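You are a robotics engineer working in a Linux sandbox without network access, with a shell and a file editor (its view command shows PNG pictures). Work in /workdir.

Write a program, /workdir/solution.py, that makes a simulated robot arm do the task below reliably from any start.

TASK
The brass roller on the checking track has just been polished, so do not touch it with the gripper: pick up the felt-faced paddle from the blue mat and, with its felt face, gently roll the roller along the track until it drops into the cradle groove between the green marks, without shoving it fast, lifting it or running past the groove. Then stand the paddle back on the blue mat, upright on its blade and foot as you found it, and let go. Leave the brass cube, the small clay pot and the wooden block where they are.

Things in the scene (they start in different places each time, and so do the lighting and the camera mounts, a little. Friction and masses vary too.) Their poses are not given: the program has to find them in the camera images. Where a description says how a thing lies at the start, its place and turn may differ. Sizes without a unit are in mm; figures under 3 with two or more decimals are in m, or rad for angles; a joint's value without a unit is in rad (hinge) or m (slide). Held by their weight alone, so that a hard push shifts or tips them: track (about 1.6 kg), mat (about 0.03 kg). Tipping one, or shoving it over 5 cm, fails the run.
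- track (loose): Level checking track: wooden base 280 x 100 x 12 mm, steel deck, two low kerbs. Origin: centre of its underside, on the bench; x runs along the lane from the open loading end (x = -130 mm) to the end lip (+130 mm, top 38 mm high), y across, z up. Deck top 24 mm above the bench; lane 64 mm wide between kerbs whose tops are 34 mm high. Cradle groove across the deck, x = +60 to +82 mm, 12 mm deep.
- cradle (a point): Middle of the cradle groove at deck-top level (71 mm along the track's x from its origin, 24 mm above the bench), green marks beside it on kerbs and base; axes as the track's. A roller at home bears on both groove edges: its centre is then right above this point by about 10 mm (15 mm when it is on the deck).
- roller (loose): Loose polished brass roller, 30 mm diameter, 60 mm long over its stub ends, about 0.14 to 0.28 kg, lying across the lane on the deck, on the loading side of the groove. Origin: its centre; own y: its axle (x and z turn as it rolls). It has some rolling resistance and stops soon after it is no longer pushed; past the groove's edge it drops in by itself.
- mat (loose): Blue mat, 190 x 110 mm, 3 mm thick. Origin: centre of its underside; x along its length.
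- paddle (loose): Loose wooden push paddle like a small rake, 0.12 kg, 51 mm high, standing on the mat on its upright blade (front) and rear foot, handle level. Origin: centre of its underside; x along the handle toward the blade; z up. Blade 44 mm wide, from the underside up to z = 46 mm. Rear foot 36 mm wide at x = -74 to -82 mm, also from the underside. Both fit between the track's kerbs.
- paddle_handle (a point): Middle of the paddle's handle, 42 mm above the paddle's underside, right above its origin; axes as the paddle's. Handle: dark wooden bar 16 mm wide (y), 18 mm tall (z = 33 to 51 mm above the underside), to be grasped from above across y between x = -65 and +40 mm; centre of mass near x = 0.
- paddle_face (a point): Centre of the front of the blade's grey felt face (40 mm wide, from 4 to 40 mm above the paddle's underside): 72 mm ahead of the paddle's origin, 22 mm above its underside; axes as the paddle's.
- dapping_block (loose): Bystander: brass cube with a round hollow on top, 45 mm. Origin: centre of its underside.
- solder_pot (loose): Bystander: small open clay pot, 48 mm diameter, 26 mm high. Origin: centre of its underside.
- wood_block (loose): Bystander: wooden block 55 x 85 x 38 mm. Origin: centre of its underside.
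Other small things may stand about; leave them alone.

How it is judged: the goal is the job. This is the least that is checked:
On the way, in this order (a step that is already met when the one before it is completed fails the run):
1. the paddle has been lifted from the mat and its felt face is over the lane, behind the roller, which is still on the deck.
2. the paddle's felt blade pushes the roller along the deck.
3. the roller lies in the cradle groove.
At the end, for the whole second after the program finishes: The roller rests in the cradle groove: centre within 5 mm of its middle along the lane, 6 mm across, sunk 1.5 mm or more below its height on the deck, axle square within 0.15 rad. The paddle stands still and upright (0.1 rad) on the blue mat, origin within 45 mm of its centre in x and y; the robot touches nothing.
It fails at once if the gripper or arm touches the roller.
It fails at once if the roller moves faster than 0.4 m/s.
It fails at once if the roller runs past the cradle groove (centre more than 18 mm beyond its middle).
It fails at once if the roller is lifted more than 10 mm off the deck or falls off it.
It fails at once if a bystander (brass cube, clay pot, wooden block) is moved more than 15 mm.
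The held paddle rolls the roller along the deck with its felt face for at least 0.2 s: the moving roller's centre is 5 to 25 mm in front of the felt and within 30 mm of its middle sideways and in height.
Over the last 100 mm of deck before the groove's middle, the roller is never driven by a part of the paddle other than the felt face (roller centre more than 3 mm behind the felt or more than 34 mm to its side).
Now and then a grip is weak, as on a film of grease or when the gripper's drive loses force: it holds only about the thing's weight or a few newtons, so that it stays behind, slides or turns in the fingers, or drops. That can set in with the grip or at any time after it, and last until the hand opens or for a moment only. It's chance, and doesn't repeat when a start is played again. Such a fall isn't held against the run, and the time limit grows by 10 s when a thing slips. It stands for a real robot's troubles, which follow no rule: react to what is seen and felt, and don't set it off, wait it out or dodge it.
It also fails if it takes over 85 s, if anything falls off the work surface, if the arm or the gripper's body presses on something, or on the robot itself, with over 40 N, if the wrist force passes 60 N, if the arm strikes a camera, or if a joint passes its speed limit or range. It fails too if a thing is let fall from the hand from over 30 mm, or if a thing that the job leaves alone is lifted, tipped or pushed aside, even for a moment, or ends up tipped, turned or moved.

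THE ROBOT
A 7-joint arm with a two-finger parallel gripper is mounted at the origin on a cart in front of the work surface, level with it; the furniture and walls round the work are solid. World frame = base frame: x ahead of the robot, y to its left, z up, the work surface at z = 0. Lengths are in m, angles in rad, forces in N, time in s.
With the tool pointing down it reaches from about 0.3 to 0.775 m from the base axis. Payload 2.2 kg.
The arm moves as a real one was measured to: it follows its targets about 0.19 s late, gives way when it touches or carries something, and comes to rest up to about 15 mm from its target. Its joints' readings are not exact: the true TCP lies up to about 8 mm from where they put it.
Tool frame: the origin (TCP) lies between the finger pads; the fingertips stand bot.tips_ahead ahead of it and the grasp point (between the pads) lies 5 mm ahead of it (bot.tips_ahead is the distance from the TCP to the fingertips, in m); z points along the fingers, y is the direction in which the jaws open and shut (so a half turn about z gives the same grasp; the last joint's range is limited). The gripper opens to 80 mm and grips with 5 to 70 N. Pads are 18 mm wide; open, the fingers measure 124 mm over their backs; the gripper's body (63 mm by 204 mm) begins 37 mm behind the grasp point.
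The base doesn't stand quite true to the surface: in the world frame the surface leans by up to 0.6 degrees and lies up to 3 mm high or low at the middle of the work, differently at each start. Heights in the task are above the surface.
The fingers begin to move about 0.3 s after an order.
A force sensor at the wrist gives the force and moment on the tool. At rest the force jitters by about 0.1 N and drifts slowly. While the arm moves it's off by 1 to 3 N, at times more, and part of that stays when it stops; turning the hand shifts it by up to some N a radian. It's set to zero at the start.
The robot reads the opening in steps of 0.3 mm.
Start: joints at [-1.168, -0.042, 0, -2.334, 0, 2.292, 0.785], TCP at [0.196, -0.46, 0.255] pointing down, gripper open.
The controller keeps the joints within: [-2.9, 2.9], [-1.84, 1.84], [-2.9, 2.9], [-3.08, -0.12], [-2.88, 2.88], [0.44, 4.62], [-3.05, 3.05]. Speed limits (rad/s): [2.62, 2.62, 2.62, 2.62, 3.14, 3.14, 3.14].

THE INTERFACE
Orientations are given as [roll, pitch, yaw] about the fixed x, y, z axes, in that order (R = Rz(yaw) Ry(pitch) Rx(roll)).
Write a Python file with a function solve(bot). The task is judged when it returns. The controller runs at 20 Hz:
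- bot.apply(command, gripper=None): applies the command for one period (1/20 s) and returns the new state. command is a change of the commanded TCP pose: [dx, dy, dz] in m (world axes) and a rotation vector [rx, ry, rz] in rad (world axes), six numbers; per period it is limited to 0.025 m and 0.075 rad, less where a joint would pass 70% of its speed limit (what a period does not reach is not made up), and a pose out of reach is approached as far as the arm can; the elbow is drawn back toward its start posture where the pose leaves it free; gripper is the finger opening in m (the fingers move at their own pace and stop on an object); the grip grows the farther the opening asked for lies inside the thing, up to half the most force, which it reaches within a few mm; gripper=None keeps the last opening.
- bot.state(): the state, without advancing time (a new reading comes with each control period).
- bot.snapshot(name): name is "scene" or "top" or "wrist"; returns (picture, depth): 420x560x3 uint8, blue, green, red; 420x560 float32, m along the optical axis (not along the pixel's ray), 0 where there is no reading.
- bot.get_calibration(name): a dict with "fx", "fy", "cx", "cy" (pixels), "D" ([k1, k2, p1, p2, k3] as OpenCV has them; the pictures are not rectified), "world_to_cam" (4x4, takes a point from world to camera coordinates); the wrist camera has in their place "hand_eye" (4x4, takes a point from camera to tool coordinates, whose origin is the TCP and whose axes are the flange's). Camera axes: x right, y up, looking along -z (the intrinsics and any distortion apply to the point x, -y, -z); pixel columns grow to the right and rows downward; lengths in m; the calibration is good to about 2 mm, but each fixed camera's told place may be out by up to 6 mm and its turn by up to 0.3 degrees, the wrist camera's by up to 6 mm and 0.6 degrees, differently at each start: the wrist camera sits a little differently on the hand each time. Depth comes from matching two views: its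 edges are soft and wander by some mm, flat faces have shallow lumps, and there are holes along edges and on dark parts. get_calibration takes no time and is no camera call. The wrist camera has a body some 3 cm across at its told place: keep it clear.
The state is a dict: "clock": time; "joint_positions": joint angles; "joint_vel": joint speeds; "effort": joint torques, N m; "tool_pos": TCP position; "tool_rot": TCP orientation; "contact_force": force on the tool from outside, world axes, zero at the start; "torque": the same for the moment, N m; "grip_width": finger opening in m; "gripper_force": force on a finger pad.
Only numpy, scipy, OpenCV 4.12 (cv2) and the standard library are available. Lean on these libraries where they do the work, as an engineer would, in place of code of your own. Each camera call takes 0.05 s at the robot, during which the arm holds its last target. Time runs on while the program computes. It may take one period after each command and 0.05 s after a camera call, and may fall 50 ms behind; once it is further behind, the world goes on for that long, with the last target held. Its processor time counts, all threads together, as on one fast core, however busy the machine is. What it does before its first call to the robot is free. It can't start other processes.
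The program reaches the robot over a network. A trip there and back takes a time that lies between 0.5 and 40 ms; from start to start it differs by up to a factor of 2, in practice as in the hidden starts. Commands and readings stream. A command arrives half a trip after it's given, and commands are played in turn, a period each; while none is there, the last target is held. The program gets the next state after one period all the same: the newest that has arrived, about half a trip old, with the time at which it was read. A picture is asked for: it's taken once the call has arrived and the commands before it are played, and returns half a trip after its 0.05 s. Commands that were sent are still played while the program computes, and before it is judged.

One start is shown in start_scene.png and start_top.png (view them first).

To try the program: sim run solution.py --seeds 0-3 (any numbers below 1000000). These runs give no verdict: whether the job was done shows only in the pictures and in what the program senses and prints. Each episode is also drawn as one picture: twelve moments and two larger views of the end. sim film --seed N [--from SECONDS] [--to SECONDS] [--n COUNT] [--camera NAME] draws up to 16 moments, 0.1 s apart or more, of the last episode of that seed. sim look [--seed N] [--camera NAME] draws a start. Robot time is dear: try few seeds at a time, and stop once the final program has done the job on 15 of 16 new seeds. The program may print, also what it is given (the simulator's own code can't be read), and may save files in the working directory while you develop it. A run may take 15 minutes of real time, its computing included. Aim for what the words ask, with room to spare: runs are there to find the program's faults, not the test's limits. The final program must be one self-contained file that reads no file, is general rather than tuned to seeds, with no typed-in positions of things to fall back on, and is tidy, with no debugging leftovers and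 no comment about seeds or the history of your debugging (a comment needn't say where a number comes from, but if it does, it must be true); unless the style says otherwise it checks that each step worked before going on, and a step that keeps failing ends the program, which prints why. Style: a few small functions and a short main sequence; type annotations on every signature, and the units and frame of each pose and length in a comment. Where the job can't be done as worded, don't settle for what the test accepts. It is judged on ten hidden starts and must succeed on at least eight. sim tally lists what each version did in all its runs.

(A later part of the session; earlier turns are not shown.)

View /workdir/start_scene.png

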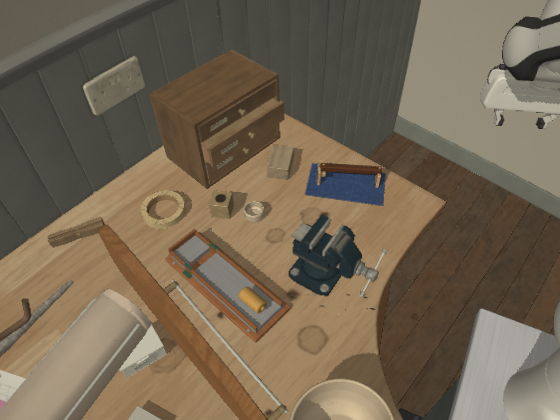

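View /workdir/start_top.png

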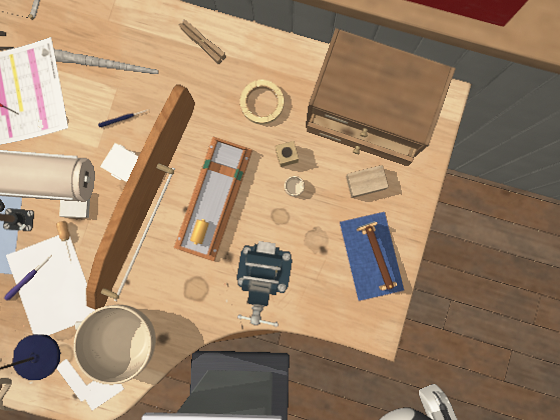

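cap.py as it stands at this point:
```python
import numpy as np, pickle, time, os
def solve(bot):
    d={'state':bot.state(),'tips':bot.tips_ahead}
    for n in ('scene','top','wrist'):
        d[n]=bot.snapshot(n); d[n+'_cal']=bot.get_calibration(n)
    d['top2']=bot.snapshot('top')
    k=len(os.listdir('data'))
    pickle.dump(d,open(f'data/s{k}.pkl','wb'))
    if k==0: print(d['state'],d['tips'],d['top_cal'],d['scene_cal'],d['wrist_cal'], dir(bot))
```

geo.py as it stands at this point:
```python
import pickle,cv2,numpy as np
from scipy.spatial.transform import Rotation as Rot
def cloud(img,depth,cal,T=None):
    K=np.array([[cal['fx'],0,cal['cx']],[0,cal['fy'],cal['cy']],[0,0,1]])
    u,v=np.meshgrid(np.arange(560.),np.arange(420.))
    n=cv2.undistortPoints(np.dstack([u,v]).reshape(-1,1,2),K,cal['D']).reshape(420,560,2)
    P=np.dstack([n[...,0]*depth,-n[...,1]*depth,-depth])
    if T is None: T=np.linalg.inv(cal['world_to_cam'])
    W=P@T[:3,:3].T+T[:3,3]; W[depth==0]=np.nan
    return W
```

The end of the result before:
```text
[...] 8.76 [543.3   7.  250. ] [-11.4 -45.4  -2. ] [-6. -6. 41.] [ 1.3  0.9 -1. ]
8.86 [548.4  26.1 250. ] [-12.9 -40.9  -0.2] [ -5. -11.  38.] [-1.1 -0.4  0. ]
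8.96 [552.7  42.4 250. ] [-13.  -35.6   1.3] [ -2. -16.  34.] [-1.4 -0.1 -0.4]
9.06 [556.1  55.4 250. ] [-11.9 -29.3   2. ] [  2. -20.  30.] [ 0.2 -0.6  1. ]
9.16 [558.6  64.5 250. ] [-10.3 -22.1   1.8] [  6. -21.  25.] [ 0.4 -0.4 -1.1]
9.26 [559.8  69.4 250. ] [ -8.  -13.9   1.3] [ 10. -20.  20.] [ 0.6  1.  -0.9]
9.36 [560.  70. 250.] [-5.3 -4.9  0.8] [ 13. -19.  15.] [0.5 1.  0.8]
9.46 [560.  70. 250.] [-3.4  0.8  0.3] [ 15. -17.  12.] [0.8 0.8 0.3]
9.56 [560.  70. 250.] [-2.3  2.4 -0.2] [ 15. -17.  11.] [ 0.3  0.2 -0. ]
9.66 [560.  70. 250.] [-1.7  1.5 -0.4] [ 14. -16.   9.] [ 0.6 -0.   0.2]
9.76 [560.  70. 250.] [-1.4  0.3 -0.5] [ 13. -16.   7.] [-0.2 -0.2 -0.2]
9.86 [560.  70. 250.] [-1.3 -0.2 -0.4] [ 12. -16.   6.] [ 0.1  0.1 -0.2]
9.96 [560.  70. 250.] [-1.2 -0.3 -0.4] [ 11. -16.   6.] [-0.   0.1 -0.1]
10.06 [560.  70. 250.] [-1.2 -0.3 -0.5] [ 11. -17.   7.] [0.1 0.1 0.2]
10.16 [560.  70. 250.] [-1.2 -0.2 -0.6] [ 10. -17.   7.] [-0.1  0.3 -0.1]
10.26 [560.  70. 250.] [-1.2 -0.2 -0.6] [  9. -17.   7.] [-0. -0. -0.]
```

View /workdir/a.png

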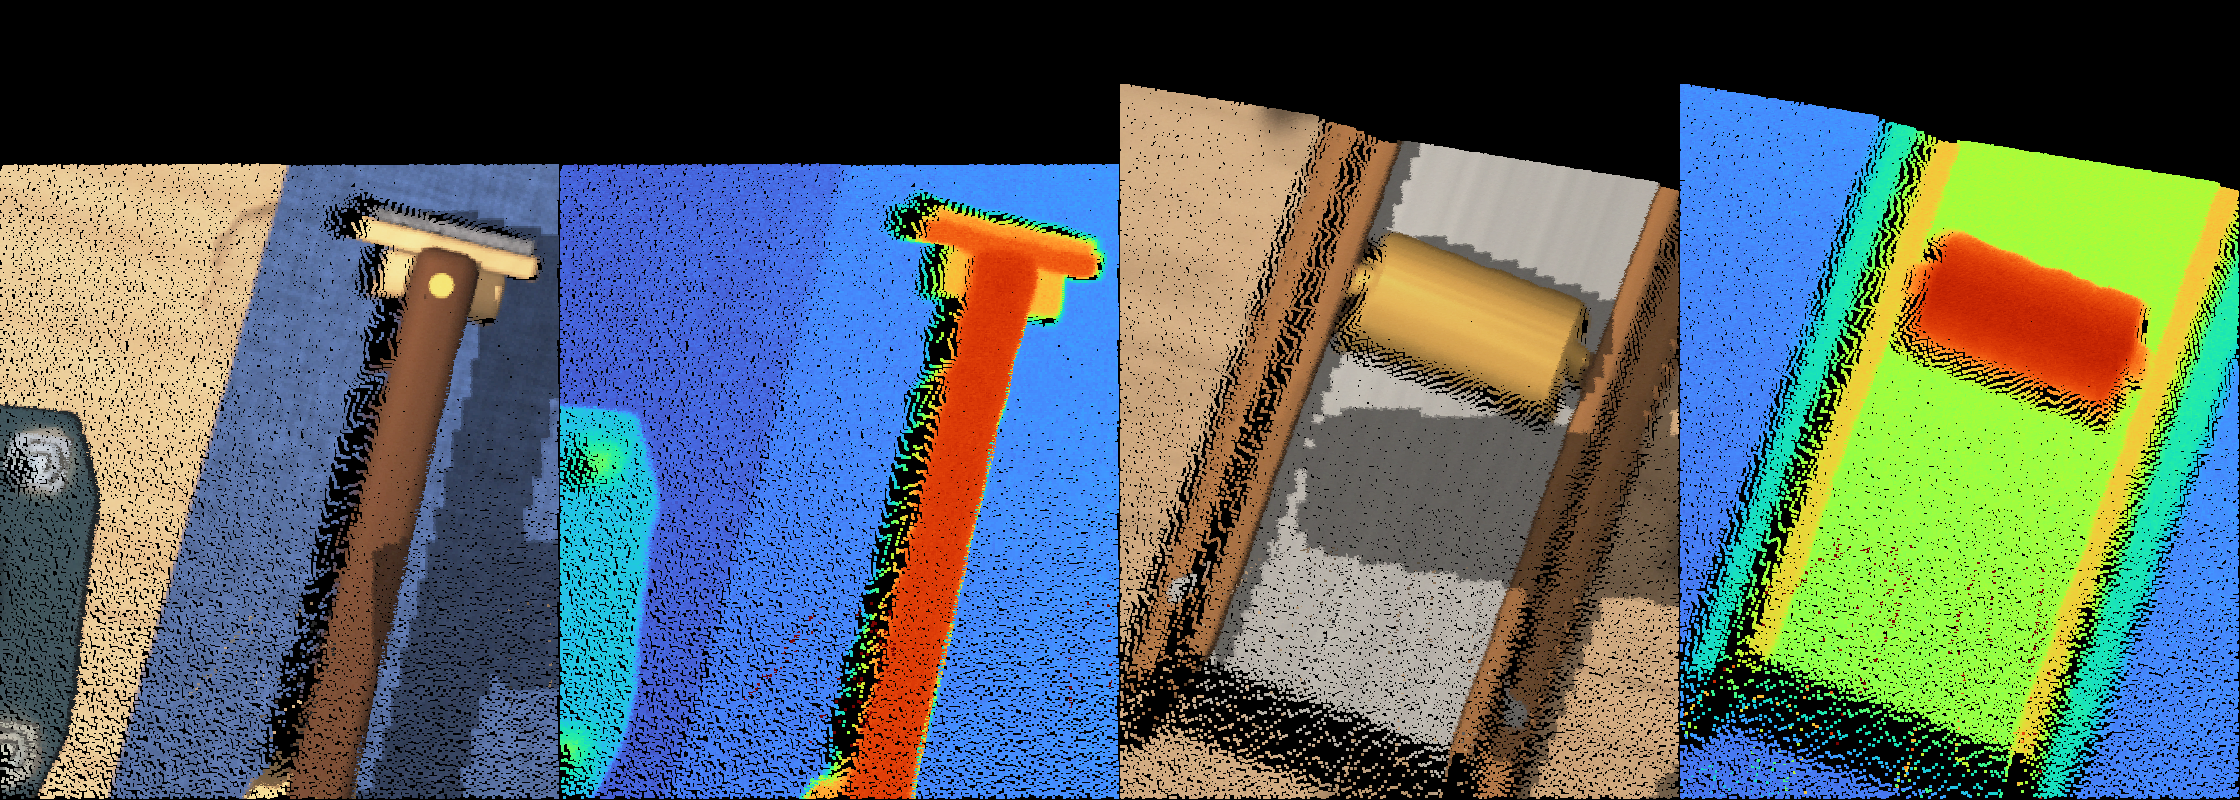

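```bash
cd /workdir; cat > cap.py <<'E'
import numpy as np, pickle
def solve(bot):
    d={}
    for n in ('top','scene'):
        d[n]=bot.snapshot(n); d[n+'_cal']=bot.get_calibration(n)
    k='%.4f'%d['top_cal']['cx']
    pickle.dump(d,open(f'data/t{k}.pkl','wb')); print(k)
E
sim run cap.py --seeds 8-23 | grep -v -e peaks -e printed | paste - - > seeds.txt; cat seeds.txt
cat > v.py <<'E'
from geo import *
import glob
F=[f'data/s{k}.pkl' for k in range(8)]+['data/t%s.pkl'%l.split()[-1] for l in open('seeds.txt') if l.startswith('seed')]
o=[]
for f in F[8:]:
    d=pickle.load(open(f,'rb')); o.append(cv2.resize(d['top'][0][100:340,100:420],None,fx=1.4,fy=1.4))
cv2.imwrite('a.png',np.vstack([np.hstack(o[i*4:i*4+4]) for i in range(4)]))
E
python3 v.py
```

View /workdir/a.png

```text
seed 8: ran (1.46 s)	    283.0657
seed 9: ran (1.47 s)	    283.0657
seed 10: ran (1.47 s)	    283.0657
seed 11: ran (1.47 s)	    283.0657
seed 12: ran (1.47 s)	    283.0657
seed 13: ran (1.45 s)	    283.0657
seed 14: ran (1.47 s)	    283.0657
seed 15: ran (1.47 s)	    283.0657
seed 16: ran (1.45 s)	    283.0657
seed 17: ran (1.47 s)	    283.0657
seed 18: ran (1.47 s)	    283.0657
seed 19: ran (1.47 s)	    283.0657
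seed 20: ran (1.48 s)	    283.0657
seed 21: ran (1.47 s)	    283.0657
seed 22: ran (1.47 s)	    283.0657
seed 23: ran (1.48 s)	    283.0657
16 run
```

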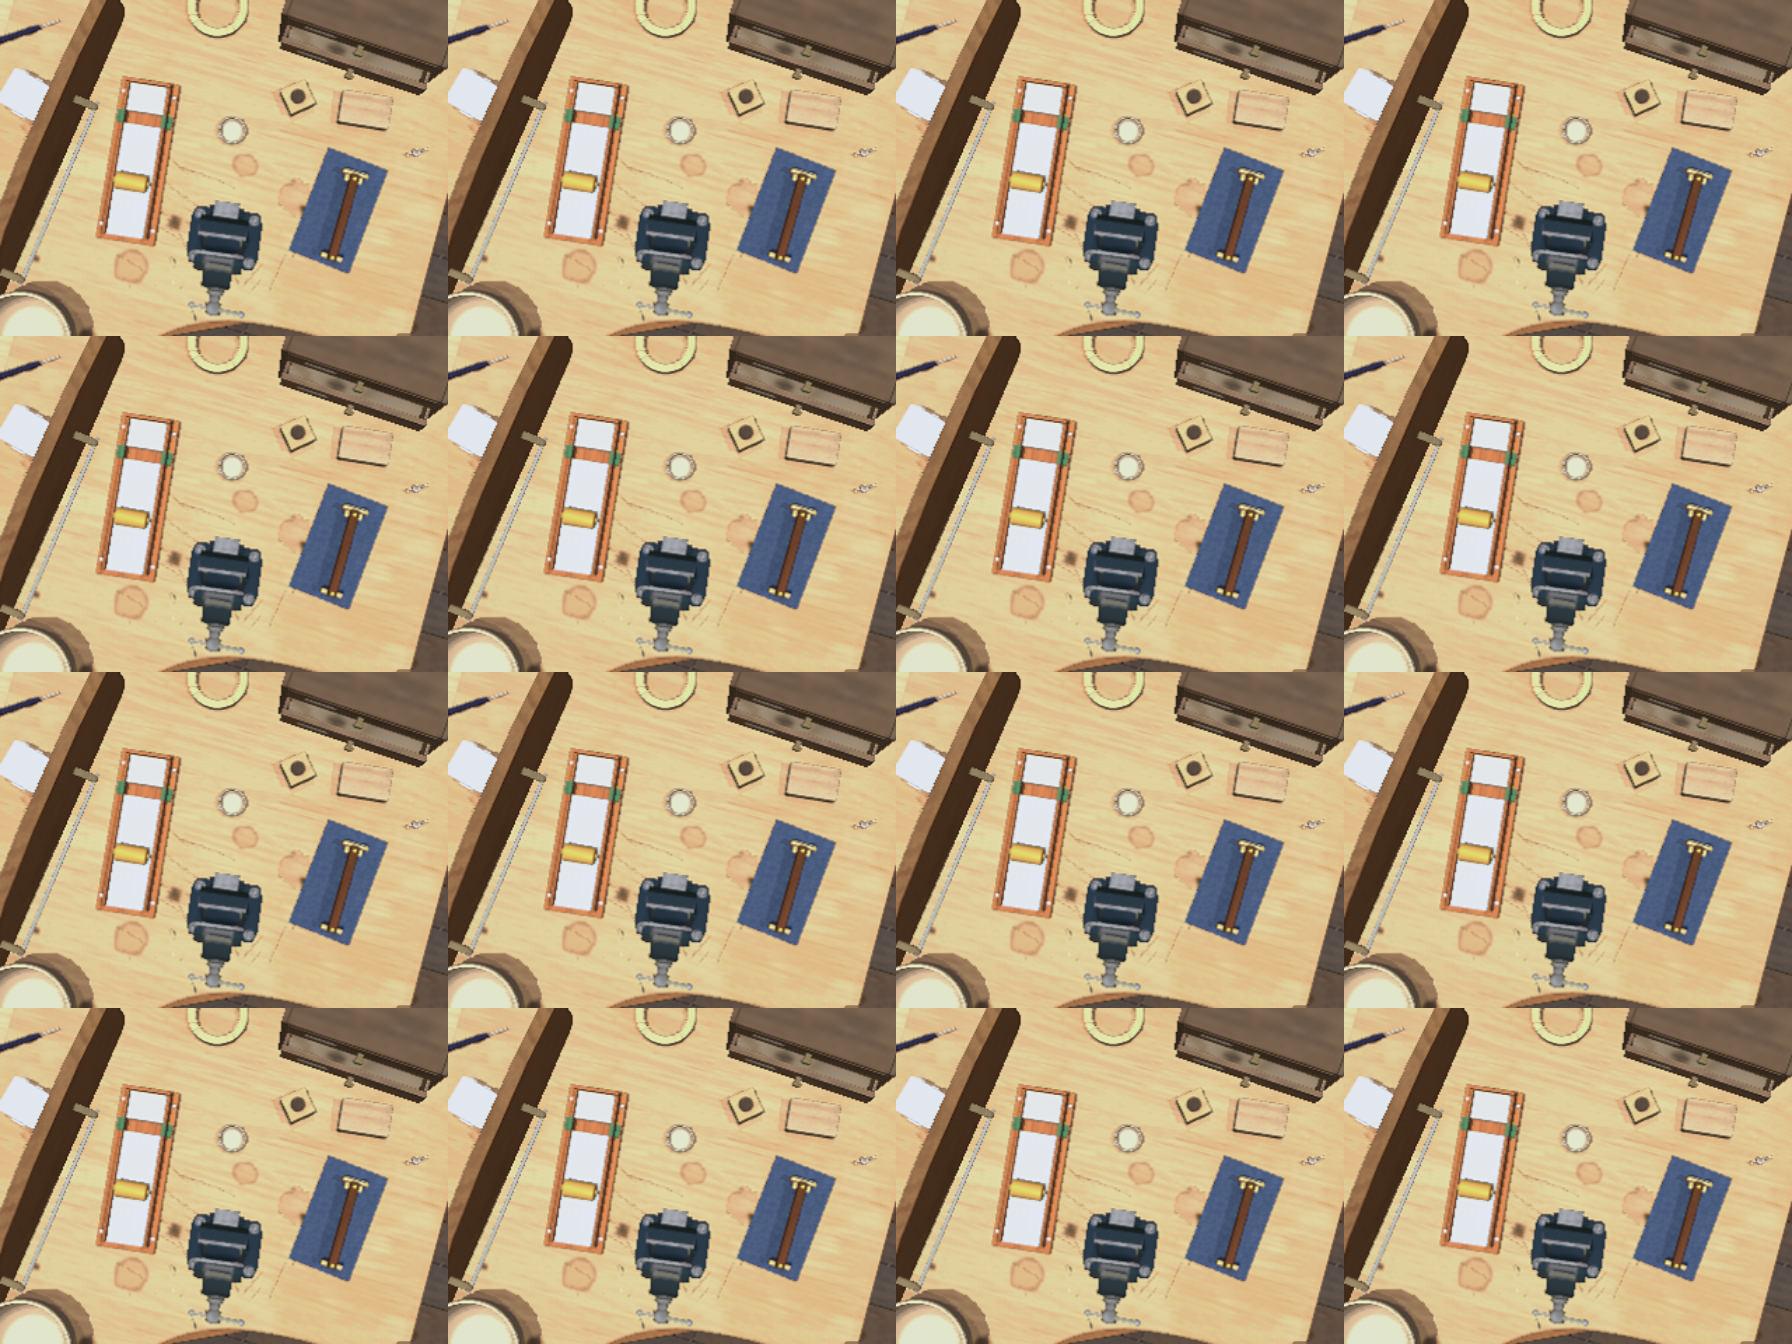

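```bash
cd /workdir; rm data/t*; sed -i "s/k='%.4f'%d\['top_cal'\]\['cx'\]/k='%.5f'%abs(d['top_cal']['world_to_cam'][1,3])/" cap.py
sim run cap.py --seeds 8-23 | grep -v -e peaks -e printed | paste - - > seeds.txt; python3 v.py
```

View /workdir/a.png

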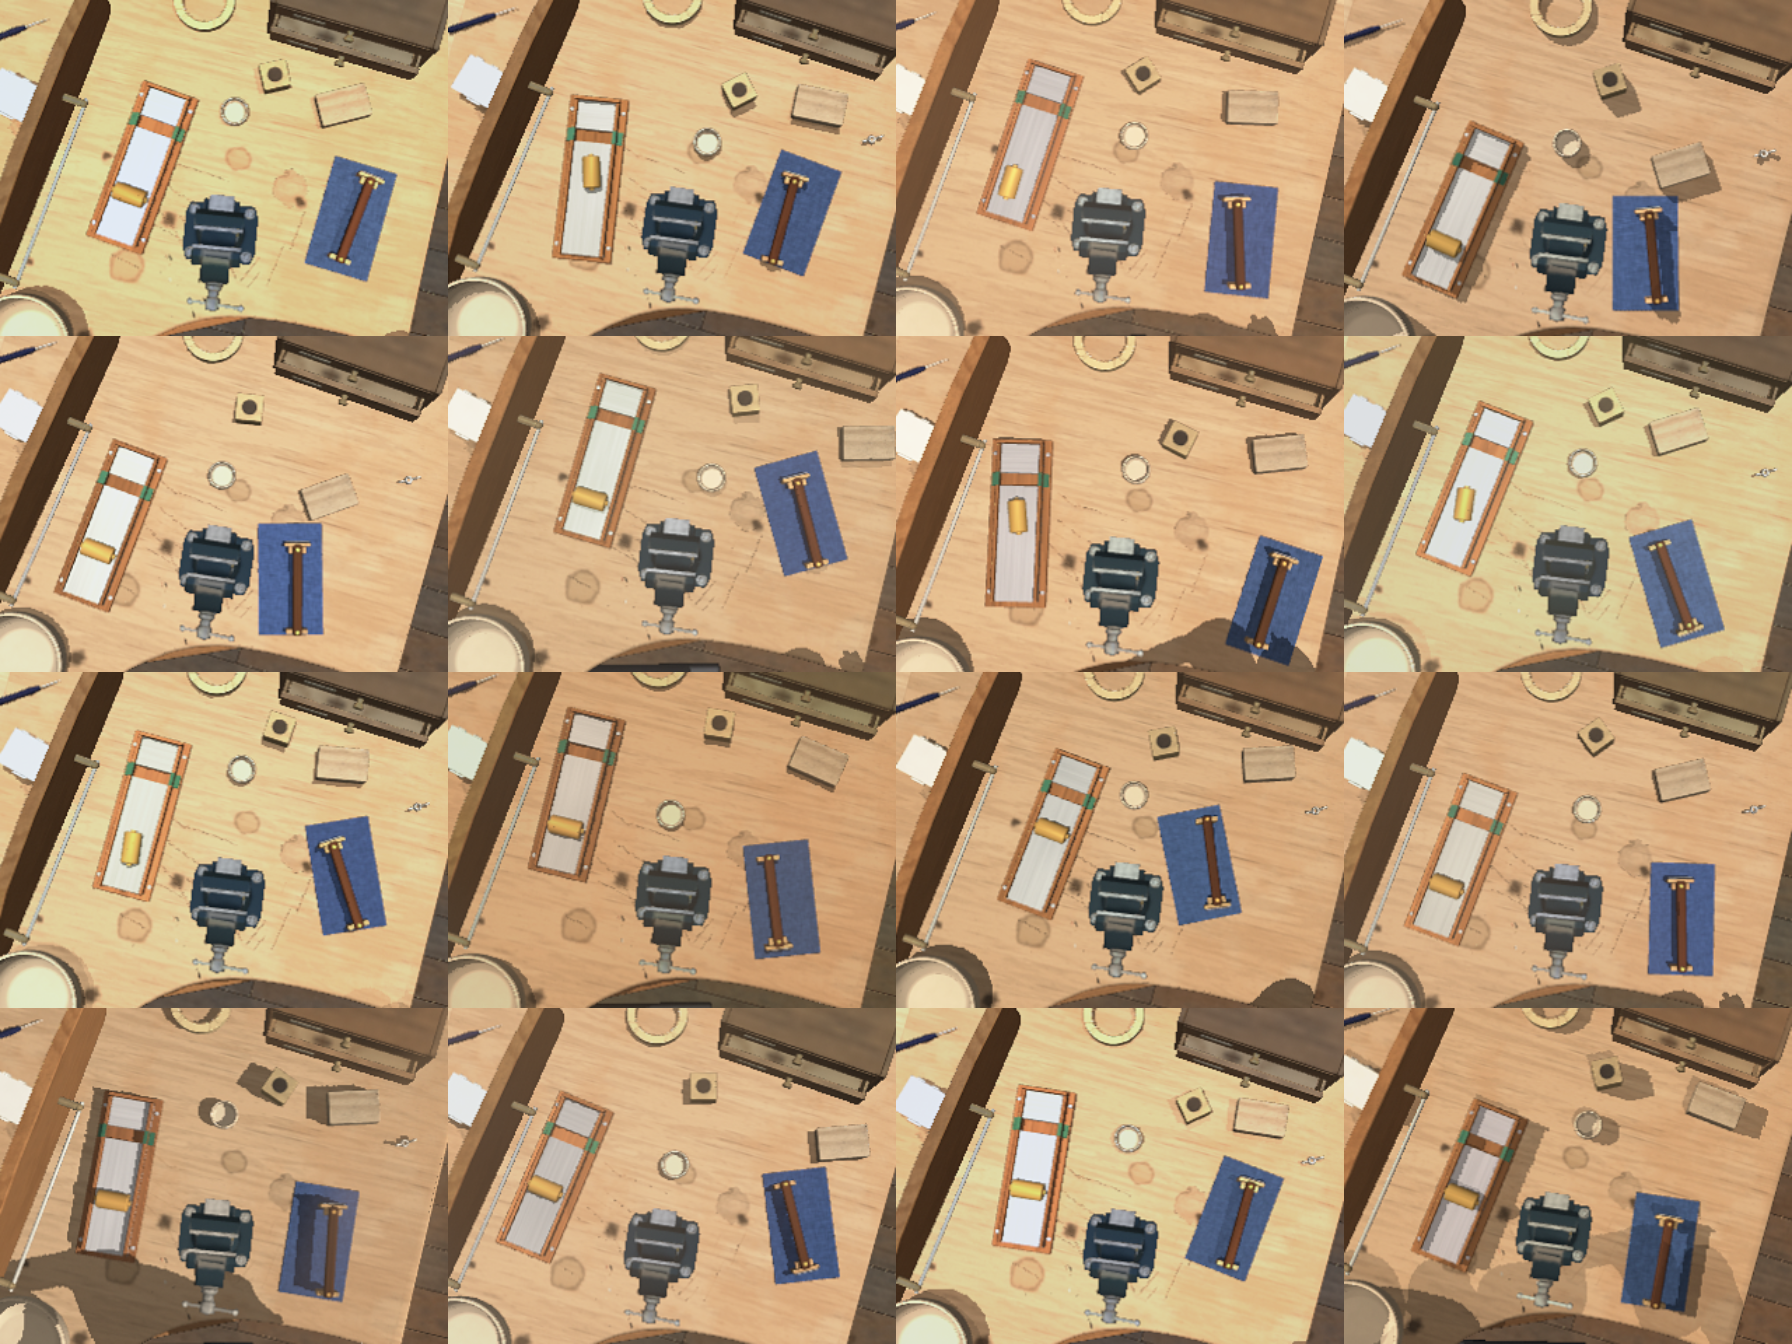

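```bash
cd /workdir; cat > per.py <<'E'
from __future__ import annotations

from functools import lru_cache
from typing import Any, Callable, NamedTuple

import cv2
import numpy as np
from scipy.optimize import least_squares
from scipy.spatial.transform import Rotation

Array = np.ndarray
cv2.setNumThreads(1)

DECK_Z, KERB_Z, KERB_Y, LANE_Y, CRADLE_X = .024, .034, .036, .032, .071
ROLLER_R, ROLLER_HALF, STUB_HALF = .015, .025, .030
FELT_X, FELT_Y, HANDLE_Z = .072, .020, .042
PADDLE = np.array([[[-.082, -.008, .033], [.066, .008, .051]],   # handle
                   [[.063, -.022, .0], [.069, .022, .046]],      # blade
                   [[.069, -.020, .004], [.072, .020, .040]],    # felt
                   [[.051, -.015, .010], [.063, .015, .036]],    # block behind the blade
                   [[-.082, -.018, .0], [-.074, .018, .036]]])   # foot

class Failed(Exception):
    pass

class Cloud(NamedTuple):
    xyz: Array
    hsv: Array

def pose(x: float = 0, y: float = 0, z: float = 0, roll: float = 0, pitch: float = 0, yaw: float = 0) -> Array:
    t = np.eye(4)
    t[:3, :3] = Rotation.from_euler("xyz", [roll, pitch, yaw]).as_matrix()
    t[:3, 3] = x, y, z
    return t

inv = np.linalg.inv
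def moved(t: Array, xyz: Array) -> Array:
    return xyz @ t[:3, :3].T + t[:3, 3]
def local(t: Array, xyz: Array) -> Array:
    return (xyz - t[:3, 3]) @ t[:3, :3]
def yaw_of(t: Array) -> float:
    return float(np.arctan2(t[1, 0], t[0, 0]))
def box_distance(xyz: Array, boxes: Array) -> Array:
    q = np.abs(xyz[:, None] - boxes.mean(1)) - (boxes[:, 1] - boxes[:, 0]) / 2
    return (np.linalg.norm(np.maximum(q, 0), axis=2) + np.minimum(q.max(2), 0)).min(1)
def thin(xyz: Array, count: int) -> Array:
    return xyz[np.random.default_rng(0).choice(len(xyz), min(count, len(xyz)), replace=False)]

@lru_cache
def rays(fx, fy, cx, cy, dist, step):
    grid = np.dstack(np.meshgrid(np.arange(0., 560, step), np.arange(0., 420, step))).reshape(-1, 1, 2)
    n = cv2.undistortPoints(grid, np.array([[fx, 0, cx], [0, fy, cy], [0, 0, 1]]), np.array(dist))[:, 0]
    return np.c_[n[:, 0], -n[:, 1], -np.ones(len(n))]

def to_cloud(shot, cal, camera, step):
    picture, depth = shot
    d = depth[::step, ::step].ravel()
    hsv = cv2.cvtColor(np.ascontiguousarray(picture[::step, ::step]), cv2.COLOR_BGR2HSV).reshape(-1, 3)
    r = rays(cal["fx"], cal["fy"], cal["cx"], cal["cy"], tuple(cal["D"]), step)
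    return Cloud(moved(camera, r[d > 0] * d[d > 0, None]), hsv[d > 0])

def coloured(c, hue, sat=(0,255), val=(0,255)):
    return cv2.inRange(c.hsv[None], (hue[0], sat[0], val[0]), (hue[1], sat[1], val[1]))[0] > 0

def clusters(xyz, cell):
    if len(xyz) == 0: return []
    ij = ((xyz[:, :2] - xyz[:, :2].min(0)) / cell).astype(int)
    grid = np.zeros(ij.max(0) + 1, np.uint8); grid[tuple(ij.T)] = 1
    count, labels = cv2.connectedComponents(grid)
    label = labels[tuple(ij.T)]
    return sorted((xyz[label == k] for k in range(1, count)), key=len, reverse=True)

def rectangle(xyz):
    centre, (a, b), angle = cv2.minAreaRect(xyz[:, :2].astype(np.float32))
    return pose(*centre, np.median(xyz[:, 2]), yaw=np.radians(angle + 90 * (b > a))), max(a, b), min(a, b)

def find_mat(c):
    for blob in clusters(c.xyz[coloured(c, (100, 125), (80, 255), (30,255)) & (abs(c.xyz[:, 2]) < .02)], .006)[:6]:
        mat, length, width = rectangle(blob)
        if abs(length - .19) < .03 and abs(width - .11) < .03:
            return mat
    raise Failed("the blue mat is not in sight")

def find_track(c):
    green = coloured(c, (45, 90), (70, 255), (30,255)) & (c.xyz[:, 2] > 0) & (c.xyz[:, 2] < .05)
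    marks = [b.mean(0) for b in clusters(c.xyz[green], .008)[:8] if len(b) > 5]
    steel = c.xyz[(c.hsv[:, 1] < 60) & (abs(c.xyz[:, 2] - DECK_Z) < .012)]
    best, most = None, 300
    for a in marks:
        for b in marks:
            if .06 < np.linalg.norm(a - b) < .105:
                t = pose(*(a + b)[:2] / 2, yaw=np.arctan2(b[0] - a[0], a[1] - b[1])) @ pose(-CRADLE_X)
                p = local(t, steel)
                deck = steel[(abs(p[:, 0]) < .14) & (abs(p[:, 1]) < .045)]
                if len(deck) > most:
                    best, most = (t, deck), len(deck)
    if best is None: raise Failed("the track is not in sight")
    t, deck = best
    p = local(t, deck)
    slope, offset = np.polyfit(p[:, 0] - CRADLE_X, p[:, 1], 1)
    return t @ pose(CRADLE_X, offset, np.median(p[:,2]) - DECK_Z, yaw=np.arctan(slope)) @ pose(-CRADLE_X)
E
cat > v.py <<'E'
from per import *
import pickle
F=[f'data/s{k}.pkl' for k in range(8)]+['data/t%s.pkl'%l.split()[-1] for l in open('seeds.txt') if l.startswith('seed')]
BODY=np.array([[[-.0315,-.102,-.12],[.0315,.102,-.032]]])
for i,f in enumerate(F):
    d=pickle.load(open(f,'rb')); c=to_cloud(d['top'],d['top_cal'],inv(d['top_cal']['world_to_cam']),1)
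    mat=find_mat(c); tr=find_track(c)
    p=local(tr,c.xyz); r=p[(abs(p[:,1])<.03)&(abs(p[:,0])<.12)&(p[:,2]>.038)&(c.hsv[:,1]>90)&(c.hsv[:,0]>16)]
    r=clusters(r,.005)[0]; R,a,b=rectangle(r)
    p=local(mat,c.xyz); h=c.xyz[(abs(p[:,0])<.11)&(abs(p[:,1])<.055)&(p[:,2]>.025)&(p[:,2]<.06)]
    P,pa,pb=rectangle(clusters(h,.006)[0]); P[2,3]=mat[2,3]
    ob=c.xyz[(c.xyz[:,2]>.065)&(np.linalg.norm(c.xyz[:,:2]-[.55,0],axis=1)<.45)]
    def cl(T): 
        return np.sort(box_distance(local(T,ob),BODY))[3]*1e3
    s=''
    for be in (0,.35):
        G=pose(0,0,.047)@pose(pitch=-be)@pose(roll=np.pi)
        s+=' | b%.2f pad %3.0f %3.0f lane'%(be,cl(P@G),cl(P@pose(yaw=np.pi)@G))+''.join(' %3.0f'%cl(tr@pose(x,0,.027)@G) for x in (R[0,3]-.11,-.1,-.05,0))
    print(i,'trk',(tr[:3,3]*1e3).round(),round(np.degrees(yaw_of(tr))),'rol',(R[:2,3]*1e3).round(),round((np.degrees(yaw_of(R))+45)%180-45),'mat',(mat[:2,3]*1e3).round(),(local(mat,P[:3,3])[:2]*1e3).round(),round((np.degrees(yaw_of(P))+90)%180-90),s)
E
python3 v.py
```

```text
0 trk [630.  30.  -2.] -21 rol [-25.  -1.] 93 mat [ 456. -302.] [-16.  -7.] -1  | b0.00 pad  68  68 lane  26  26  27  17 | b0.35 pad  65  72 lane  27  26  26  27
1 trk [638.  40.   5.] -23 rol [-10.   0.] 91 mat [ 494. -274.] [-1. 15.] -31  | b0.00 pad  36  36 lane   6   6   7   9 | b0.35 pad  44  28 lane   7   6   6   9
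2 trk [540.  60.  -5.] -10 rol [-36.  -3.] 11 mat [ 491. -268.] [-7.  3.] 8  | b0.00 pad   7   7 lane  24  39  29  18 | b0.35 pad  11   6 lane  14  25  33  19
3 trk [600.  29.   1.] -21 rol [-29.   0.] 91 mat [ 510. -254.] [ 6. -9.] -17  | b0.00 pad  -9  -9 lane  38  36  22  23 | b0.35 pad  -0 -13 lane  38  37  24  22
4 trk [616.  33.   2.] -17 rol [-39.   0.] 6 mat [ 484. -264.] [ 2. -8.] -12  | b0.00 pad   6   6 lane  35  29  23  19 | b0.35 pad   6   4 lane  36  33  25  22
5 trk [575.  40.   3.] -14 rol [-10.  -1.] 3 mat [ 524. -314.] [-14.  18.] 21  | b0.00 pad  41  41 lane  38  38  30  28 | b0.35 pad  49  35 lane  42  39  32  29
6 trk [624.  70.   1.] -21 rol [-27.  -1.] 83 mat [ 542. -242.] [ 11. -11.] -4  | b0.00 pad  -7  -7 lane -12 -10 -10 -13 | b0.35 pad  -1 -20 lane -11 -12 -11 -11
7 trk [582.  32.  -1.] -17 rol [-51.   1.] 89 mat [ 429. -367.] [15. -0.] -10  | b0.00 pad 124 124 lane  38  31  23  23 | b0.35 pad 124 124 lane  24  33  26  23
8 trk [603.  17.   7.] -21 rol [-50.   4.] 93 mat [ 505. -333.] [-3. -0.] -28  | b0.00 pad  24  24 lane  38  26  19  23 | b0.35 pad  12  37 lane  39  32  19  17
9 trk [574.  46.   2.] -5 rol [ 8. -6.] 11 mat [ 519. -299.] [ 15. -16.] -18  | b0.00 pad  27  27 lane  19  19  23  27 | b0.35 pad  32  26 lane  19  19  18  24
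10 trk [630.  21.   2.] -19 rol [-70.   8.] 1 mat [ 456. -335.] [ 6. -6.] -2  | b0.00 pad  83  83 lane  41  27  27  23 | b0.35 pad  81  87 lane  41  29  26  33
11 trk [534.  65.  -3.] -22 rol [-63.   1.] 89 mat [ 463. -240.] [-5. -8.] 5  | b0.00 pad   4   4 lane  15  23  21  20 | b0.35 pad   4  -2 lane   4  23  22  20
12 trk [549.  76.  -1.] -19 rol [-47.   1.] 90 mat [ 464. -233.] [-14. -10.] 2  | b0.00 pad   4   4 lane  20  18  15  13 | b0.35 pad   4  -1 lane  13  18  18  13
13 trk [655.  10.   9.] -18 rol [-68.  -1.] 92 mat [ 559. -318.] [-12.  -5.] 13  | b0.00 pad  24  24 lane  30  20  25  20 | b0.35 pad  23  23 lane  31  20  20  27
14 trk [578.  64.   6.] -3 rol [10. -4.] 10 mat [ 440. -358.] [ 2. -4.] -14  | b0.00 pad 111 111 lane  31  31  26   7 | b0.35 pad 112 109 lane  31  30  31  14
15 trk [616.  54.  -3.] -22 rol [-31.  -0.] 15 mat [ 455. -283.] [-2.  2.] 18  | b0.00 pad  33  33 lane   6   5   5   5 | b0.35 pad  42  29 lane   6   5   5   5
16 trk [622.  32.   7.] -15 rol [-54.  -2.] 9 mat [ 519. -316.] [-14.   1.] 19  | b0.00 pad  27  27 lane  35  27  21  15 | b0.35 pad  15  14 lane  35  29  22  20
Traceback (most recent call last):
  File "/workdir/v.py", line 7, in <module>
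    mat=find_mat(c); tr=find_track(c)
  File "/workdir/per.py", line 82, in find_mat
    raise Failed("the blue mat is not in sight")
per.Failed: the blue mat is not in sight
```

```bash
cd /workdir; cat > v.py <<'E'
from per import *
import pickle
F=[f'data/s{k}.pkl' for k in range(8)]+['data/t%s.pkl'%l.split()[-1] for l in open('seeds.txt') if l.startswith('seed')]
for i in (16,17,20,23):
    d=pickle.load(open(F[i],'rb')); c=to_cloud(d['top'],d['top_cal'],inv(d['top_cal']['world_to_cam']),1)
    m=coloured(c,(95,130),(40,255))&(abs(c.xyz[:,2])<.02)&(c.xyz[:,1]<-.15)
    print(i,np.percentile(c.hsv[m],[2,10,50,90,98],axis=0).T.tolist())
o=[]
for k in range(8):
    d=pickle.load(open(F[k],'rb')); c=to_cloud(d['wrist'],d['wrist_cal'],d['wrist_cal']['hand_eye'],1)
    near=(c.xyz[:,2]<.025)
    A=np.zeros((300,900,3),np.uint8)
    P=c.xyz[near]*1e3; v=c.hsv[near,2]
    for j,(a,b,sg) in enumerate(((0,2,1),(1,2,1),(1,2,-1))):
        m=P[:,1]*sg>0
        u=((P[m,a]-(45*sg if a==1 else 0))*7+150).astype(int).clip(0,299)+300*j; w=(P[m,b]*7+150).astype(int).clip(0,299)
        A[w,u]=np.where((v[m]<55)[:,None],[0,0,255],[255,255,255])
    A[150]=90;A[:,150::300]=90
    o.append(A)
    r=[]
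    for sg in (1,-1):
        m=(P[:,1]*sg>0)&(v<55); r.append(np.percentile(P[m],[3,50,90],axis=0).T.round(1).tolist())
    print(k,r,np.percentile(v,[5,20,30,50,90]))
cv2.imwrite('a.png',np.vstack([np.hstack(o[i*2:i*2+2]) for i in range(4)]))
E
python3 v.py
```

View /workdir/a.png

```text
16 [[104.0, 110.0, 111.0, 112.0, 114.0], [72.0, 113.0, 116.0, 121.0, 129.0], [74.0, 124.0, 135.0, 141.0, 145.36000000000013]]
17 [[111.0, 111.0, 112.0, 113.0, 114.0], [56.0, 65.0, 71.0, 76.0, 84.0], [102.0, 109.0, 114.0, 118.0, 121.0]]
20 [[98.0, 110.0, 114.0, 118.0, 121.90000000000009], [41.0, 47.0, 70.0, 96.0, 105.0], [64.0, 68.0, 119.0, 125.0, 129.0]]
23 [[96.0, 108.0, 109.0, 110.0, 112.0], [59.0, 98.0, 108.0, 113.0, 121.61999999999989], [58.0, 64.0, 101.0, 121.0, 127.0]]
0 [[[-15.6, -3.4, 3.8], [35.7, 36.0, 36.4], [-5.2, -1.5, 4.2]], [[-11.9, -2.8, 4.2], [-46.7, -44.6, -43.9], [-5.6, -1.4, 8.0]]] [ 53.  58.  61.  70. 175.]
1 [[[-7.8, -7.8, -7.8], [42.2, 42.2, 42.2], [-5.8, -5.8, -5.8]], [[-10.1, -3.3, 4.9], [-39.2, -38.0, -37.4], [-7.0, -3.5, 1.2]]] [ 58.  60.  61.  64. 164.]
2 [[[-9.9, 3.1, 9.5], [40.0, 40.7, 47.3], [-7.3, -0.4, 8.8]], [[-8.5, 0.8, 9.2], [-46.0, -40.2, -39.4], [-7.6, -2.2, 6.5]]] [ 54.  56.  57.  60. 153.]
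3 [[[-14.3, 3.3, 4.2], [40.4, 42.8, 48.3], [-4.1, 2.8, 9.2]], [[-12.9, -0.1, 4.3], [-48.0, -40.8, -39.7], [-3.5, 3.6, 10.0]]] [ 45.  49.  52.  63. 148.]
4 [[[-5.1, 12.1, 12.9], [41.0, 43.2, 49.0], [-2.2, 4.2, 10.7]], [[-4.5, 8.7, 13.1], [-46.9, -39.6, -38.5], [-1.9, 5.4, 11.7]]] [ 37.  42.  55.  66. 144.]
5 [[[-7.4, 8.3, 9.2], [41.6, 43.9, 49.4], [-8.9, -2.7, 4.0]], [[-7.7, 3.9, 8.8], [-46.5, -39.3, -38.2], [-9.0, -1.6, 5.0]]] [ 42.  47.  49.  71. 162.]
6 [[[-6.6, 9.4, 10.3], [39.6, 41.5, 47.2], [-0.0, 6.7, 12.8]], [[-7.6, 5.3, 9.8], [-47.9, -40.7, -39.6], [-0.4, 6.2, 12.9]]] [ 44.  51.  58.  72. 154.]
7 [[[-7.7, 5.2, 9.3], [37.9, 41.4, 45.3], [-7.4, -5.7, 4.7]], [[-8.5, 1.6, 8.3], [-49.1, -43.0, -41.9], [-7.0, -0.8, 7.4]]] [ 42.  45.  46.  51. 127.]
```

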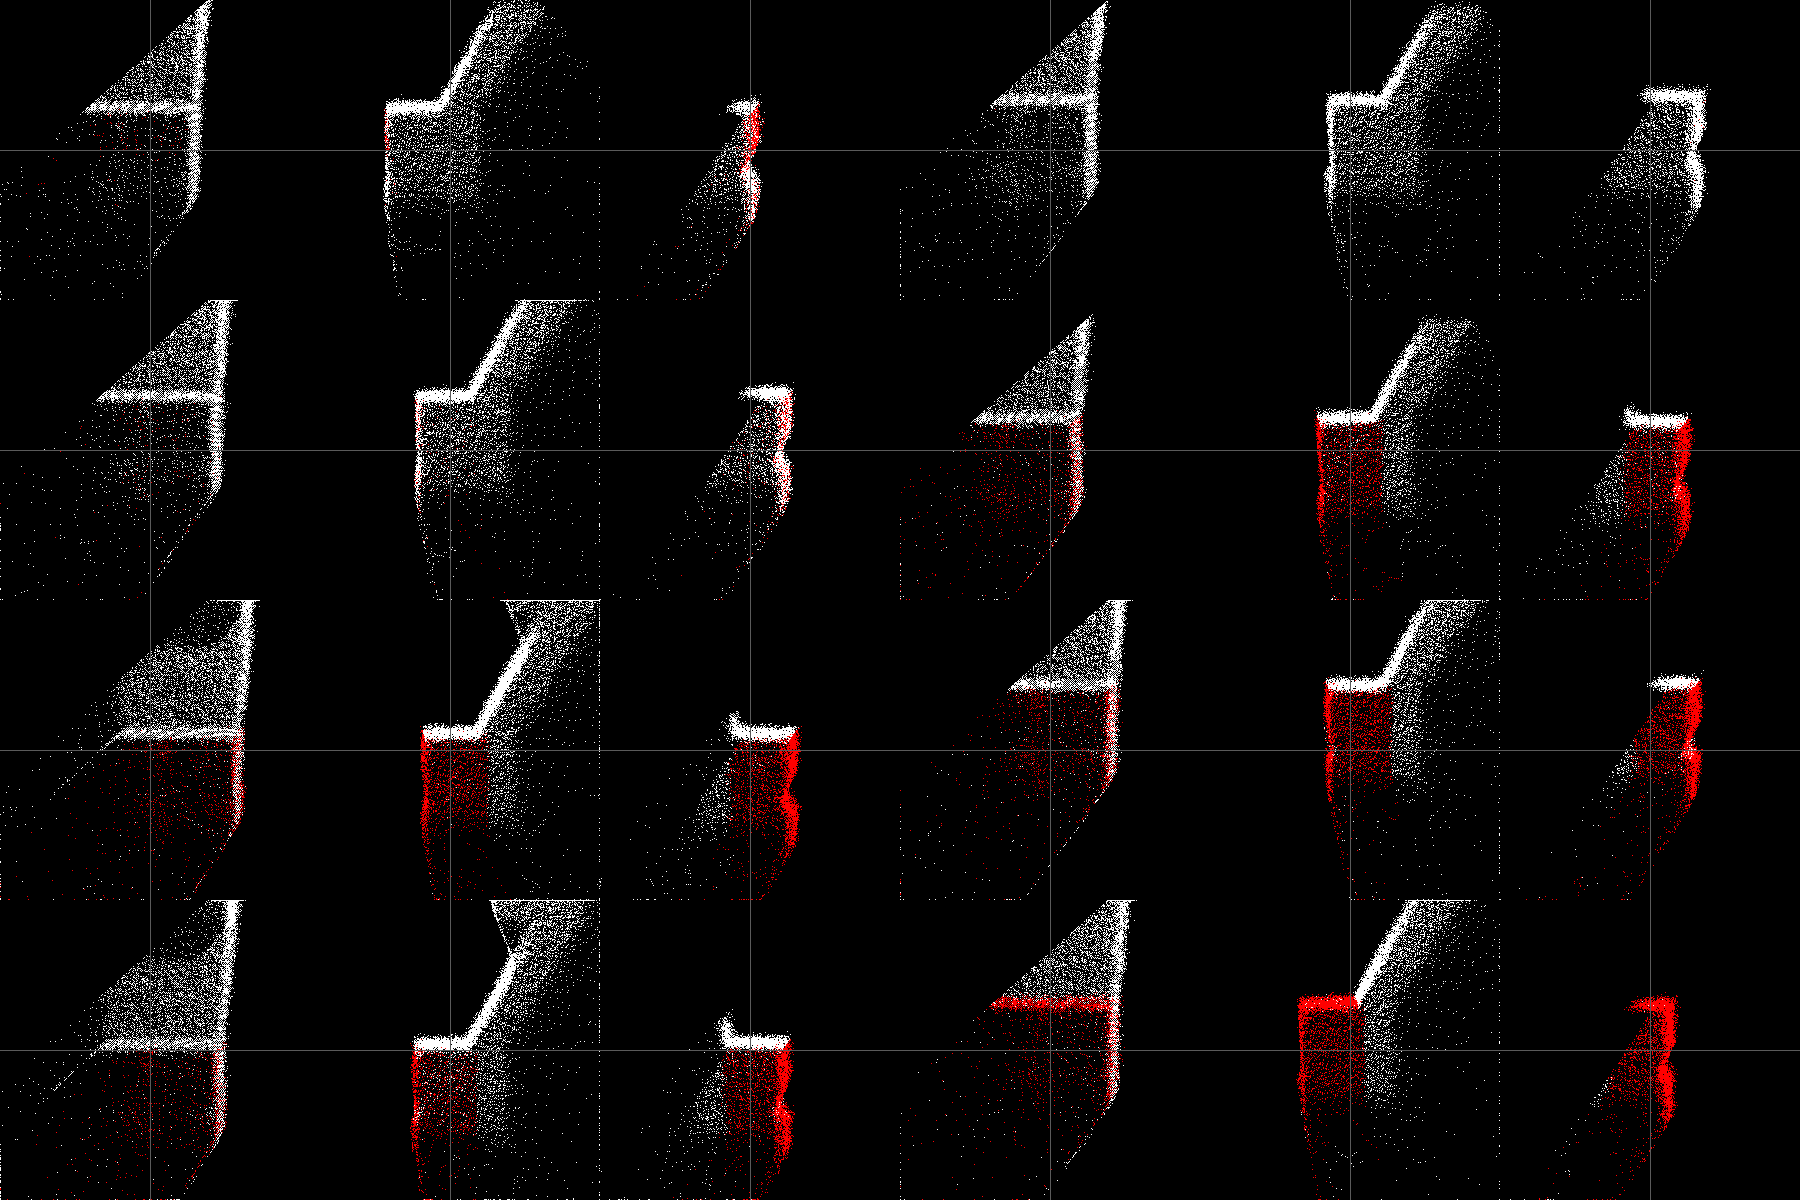

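```bash
cd /workdir; cat > toy.py <<'E'
import mujoco, numpy as np
from scipy.spatial.transform import Rotation as Rot
class Toy:
    def __init__(s,x=-.03,y=0,th=.15,mud=.6,muf=.35,muk=.5,roll=.0004,cone='elliptic',mass=.2,multi=True,stub=.004):
        s.m=mujoco.MjModel.from_xml_string(f'''<mujoco><option timestep="0.002" cone="{cone}" impratio="{10 if cone=='elliptic' else 1}" integrator="implicitfast"><flag multiccd="{'enable' if multi else 'disable'}"/></option>
<default><geom solref="0.005 1"/></default><worldbody>
<geom type="box" pos="-.035 0 .018" size=".095 .032 .006" friction="{mud} .001 {roll}" condim="6"/>
<geom type="box" pos=".106 0 .018" size=".024 .032 .006" friction="{mud} .001 {roll}" condim="6"/>
<geom type="box" pos="0 0 .006" size=".14 .05 .006"/>
<geom type="box" pos="0 .036 .023" size=".13 .004 .011" friction="{muk}"/><geom type="box" pos="0 -.036 .023" size=".13 .004 .011" friction="{muk}"/>
<body pos="{x} {y} .039" euler="0 0 {np.degrees(th)}"><freejoint/><geom type="cylinder" size=".015 .025" zaxis="1 0 0" mass="{mass}" friction=".05 .001 .0001"/><geom type="cylinder" size="{stub} .03" zaxis="1 0 0" mass=".001" friction=".05"/></body>
<body name="mc" mocap="true" pos="-.3 0 .1"/>
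<body name="p" pos="-.3 0 .1" gravcomp="1"><freejoint/><inertial pos="0 0 0" mass="2" diaginertia=".02 .02 .02"/><geom type="box" pos="-.006 0 .023" size=".003 .022 .023" friction=".7"/><geom type="box" pos="-.0015 0 .022" size=".0015 .02 .018" friction="{muf}"/></body>
</worldbody><equality><weld body1="mc" body2="p" solref=".02 1"/></equality></mujoco>''')
        s.d=mujoco.MjData(s.m); mujoco.mj_forward(s.m,s.d); s.p=None
    def put(s,p):
        q=Rot.from_euler('z',p[3]).as_quat(scalar_first=True); s.d.mocap_pos[0]=p[:3]; s.d.mocap_quat[0]=q
        s.d.qpos[7:10]=p[:3]; s.d.qpos[10:14]=q; s.d.qvel[6:]=0; s.p=np.array(p,float)
    def go(s,p,v=.02):
        p=np.array(p,float); n=max(int(np.linalg.norm(p[:3]-s.p[:3])/v/.002),50)
        for i in range(1,n+1):
            q=s.p+(p-s.p)*i/n; s.d.mocap_pos[0]=q[:3]; s.d.mocap_quat[0]=[np.cos(q[3]/2),0,0,np.sin(q[3]/2)]; mujoco.mj_step(s.m,s.d)
        s.p=p
    def r(s):
        a=s.d.xmat[1].reshape(3,3)[:,0]; return np.array([*s.d.xpos[1],np.arctan2(a[1],a[0])])
    def show(s): r=s.r(); return '(%.0f %.0f %.0f°)'%(r[0]*1e3,r[1]*1e3,np.degrees(r[3]))
def at(r,a,l): c,s=np.cos(r[3]),np.sin(r[3]); return r[:2]+[a*c-l*s,a*s+l*c]
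E
cat > t1.py <<'E'
from toy import *
for kw in (dict(),dict(multi=False),dict(cone='pyramidal'),dict(muf=.7),dict(roll=.001)):
    print(kw)
    # notch with feedback
    t=Toy(x=-.08,**kw); r=t.r(); c=at(r,-.027,-.011); t.put([c[0],c[1]-.02,.035,0]); o=''
    for k in range(60):
        r=t.r(); c=at(r,-.025+.002,-.012); t.go([c[0],c[1]-.02,.035,0])
        if k%5==0:o+=t.show()
    print(' notch fb',o)
    t=Toy(x=-.08,**kw); r=t.r(); c=at(r,-.027,-.009); t.put([c[0],c[1]-.02,.035,0]); o=''
    for k in range(12): t.go(t.p+[.01,0,0,0]); o+=t.show()
    print(' notch ol',o)
    for th in (.6,.8,1.,1.2):
        t=Toy(x=-.08,th=th,**kw); r=t.r(); t.put([r[0]-.036,0,.027,0]); o=''
        for k in range(6): t.go(t.p+[.02,0,0,0]); o+=t.show()
        print(' flat',th,o)
E
time python3 t1.py
```

```text
{}
 notch fb (-79 0 9°)(-73 0 15°)(-67 0 20°)(-60 1 25°)(-54 1 31°)(-48 3 36°)(-42 5 41°)(-36 5 43°)(-31 5 44°)(-27 5 46°)(-25 5 48°)(-23 5 51°)
 notch ol (-74 1 13°)(-65 2 18°)(-56 4 23°)(-48 7 28°)(-39 7 30°)(-29 7 30°)(-19 7 30°)(-9 7 30°)(1 7 30°)(11 7 30°)(21 7 30°)(31 7 30°)
 flat 0.6 (-68 -7 31°)(-48 -9 24°)(-28 -9 24°)(-8 -9 24°)(12 -9 24°)(32 -9 23°)
 flat 0.8 (-69 -4 47°)(-49 -4 48°)(-29 -4 51°)(-10 -3 56°)(8 -3 64°)(23 -4 74°)
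 flat 1.0 (-71 -3 59°)(-54 -3 68°)(-38 -4 77°)(-20 -5 82°)(-0 -6 85°)(19 -6 87°)
 flat 1.2 (-74 -2 69°)(-58 -4 76°)(-39 -5 82°)(-20 -6 85°)(-1 -6 87°)(19 -7 88°)
{'multi': False}
 notch fb (-79 1 11°)(-77 10 21°)(-70 9 25°)(-62 7 30°)(-54 6 35°)(-46 6 38°)(-37 5 38°)(-29 5 38°)(-20 5 38°)(-12 5 38°)(-3 5 38°)(5 5 38°)
 notch ol (-76 6 20°)(-69 8 29°)(-59 7 30°)(-49 7 30°)(-39 7 30°)(-29 7 30°)(-19 7 30°)(-9 7 30°)(1 7 30°)(11 7 30°)(21 7 30°)(31 7 30°)
 flat 0.6 (-68 -9 24°)(-48 -9 23°)(-27 -11 18°)(-7 -15 8°)(13 -18 -0°)(33 -18 -0°)
 flat 0.8 (-68 -5 43°)(-48 -9 25°)(-28 -9 23°)(-7 -10 19°)(13 -13 11°)(33 -18 -0°)
 flat 1.0 (-71 -3 58°)(-54 -4 69°)(-38 -5 78°)(-20 -5 83°)(-0 -6 85°)(19 -6 86°)
 flat 1.2 (-73 -2 69°)(-58 -4 77°)(-40 -5 82°)(-20 -6 85°)(-1 -6 86°)(19 -6 87°)
{'cone': 'pyramidal'}
 notch fb (-79 0 10°)(-73 -0 18°)(-67 -0 22°)(-60 1 25°)(-54 3 28°)(-48 5 30°)(-41 6 33°)(-32 6 37°)(-24 6 38°)(-15 5 38°)(-6 5 38°)(3 5 38°)
 notch ol (-74 1 15°)(-65 3 19°)(-56 4 22°)(-48 6 26°)(-39 7 30°)(-29 7 30°)(-19 7 30°)(-9 7 30°)(1 7 30°)(11 7 30°)(21 7 30°)(31 7 30°)
 flat 0.6 (-68 -7 32°)(-48 -9 24°)(-28 -9 24°)(-8 -9 24°)(12 -9 24°)(32 -9 24°)
 flat 0.8 (-69 -4 47°)(-49 -4 49°)(-29 -4 50°)(-10 -4 52°)(10 -3 54°)(29 -3 58°)
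 flat 1.0 (-71 -3 58°)(-51 -3 60°)(-32 -3 63°)(-15 -4 70°)(2 -4 77°)(20 -5 82°)
 flat 1.2 (-74 -2 69°)(-57 -4 76°)(-39 -5 81°)(-20 -6 85°)(-1 -6 87°)(19 -7 88°)
{'muf': 0.7}
 notch fb (-79 0 9°)(-73 2 14°)(-67 3 18°)(-61 5 22°)(-56 8 26°)(-48 9 25°)(-40 9 25°)(-33 8 26°)(-25 8 27°)(-17 8 28°)(-10 7 29°)(-2 7 31°)
 notch ol (-74 1 12°)(-65 3 16°)(-57 5 21°)(-49 8 27°)(-39 8 28°)(-29 8 28°)(-19 8 28°)(-9 8 28°)(1 8 29°)(11 8 29°)(21 8 29°)(31 8 29°)
 flat 0.6 (-68 -0 36°)(-48 -1 39°)(-28 -0 44°)(-9 -2 50°)(9 -3 57°)(25 -4 69°)
 flat 0.8 (-69 -0 49°)(-50 -3 55°)(-33 -3 67°)(-18 -5 78°)(-0 -6 85°)(19 -7 88°)
 flat 1.0 (-71 -3 59°)(-56 -4 72°)(-39 -5 82°)(-21 -6 86°)(-1 -7 89°)(18 -7 90°)
 flat 1.2 (-74 -2 70°)(-58 -5 78°)(-40 -6 85°)(-21 -6 88°)(-2 -7 90°)(18 -7 90°)
{'roll': 0.001}
 notch fb (-79 0 9°)(-73 0 15°)(-67 0 20°)(-60 1 26°)(-54 2 31°)(-48 4 36°)(-42 5 40°)(-35 5 41°)(-28 6 42°)(-23 6 44°)(-18 6 45°)(-15 6 47°)
 notch ol (-74 1 13°)(-65 2 18°)(-56 4 23°)(-48 7 28°)(-39 7 30°)(-29 7 30°)(-19 7 30°)(-9 7 30°)(1 7 30°)(11 7 30°)(21 7 30°)(31 7 30°)
 flat 0.6 (-68 -7 32°)(-48 -9 24°)(-28 -9 24°)(-8 -9 24°)(12 -9 24°)(32 -9 24°)
 flat 0.8 (-69 -4 46°)(-49 -4 49°)(-30 -3 54°)(-12 -3 62°)(4 -4 72°)(21 -5 80°)
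 flat 1.0 (-71 -3 59°)(-55 -4 70°)(-38 -5 79°)(-20 -6 84°)(-1 -6 87°)(19 -7 89°)
 flat 1.2 (-74 -2 69°)(-58 -4 77°)(-40 -5 83°)(-21 -6 86°)(-1 -7 89°)(18 -7 90°)

real	0m6.267s
user	0m6.731s
sys	0m0.064s
```

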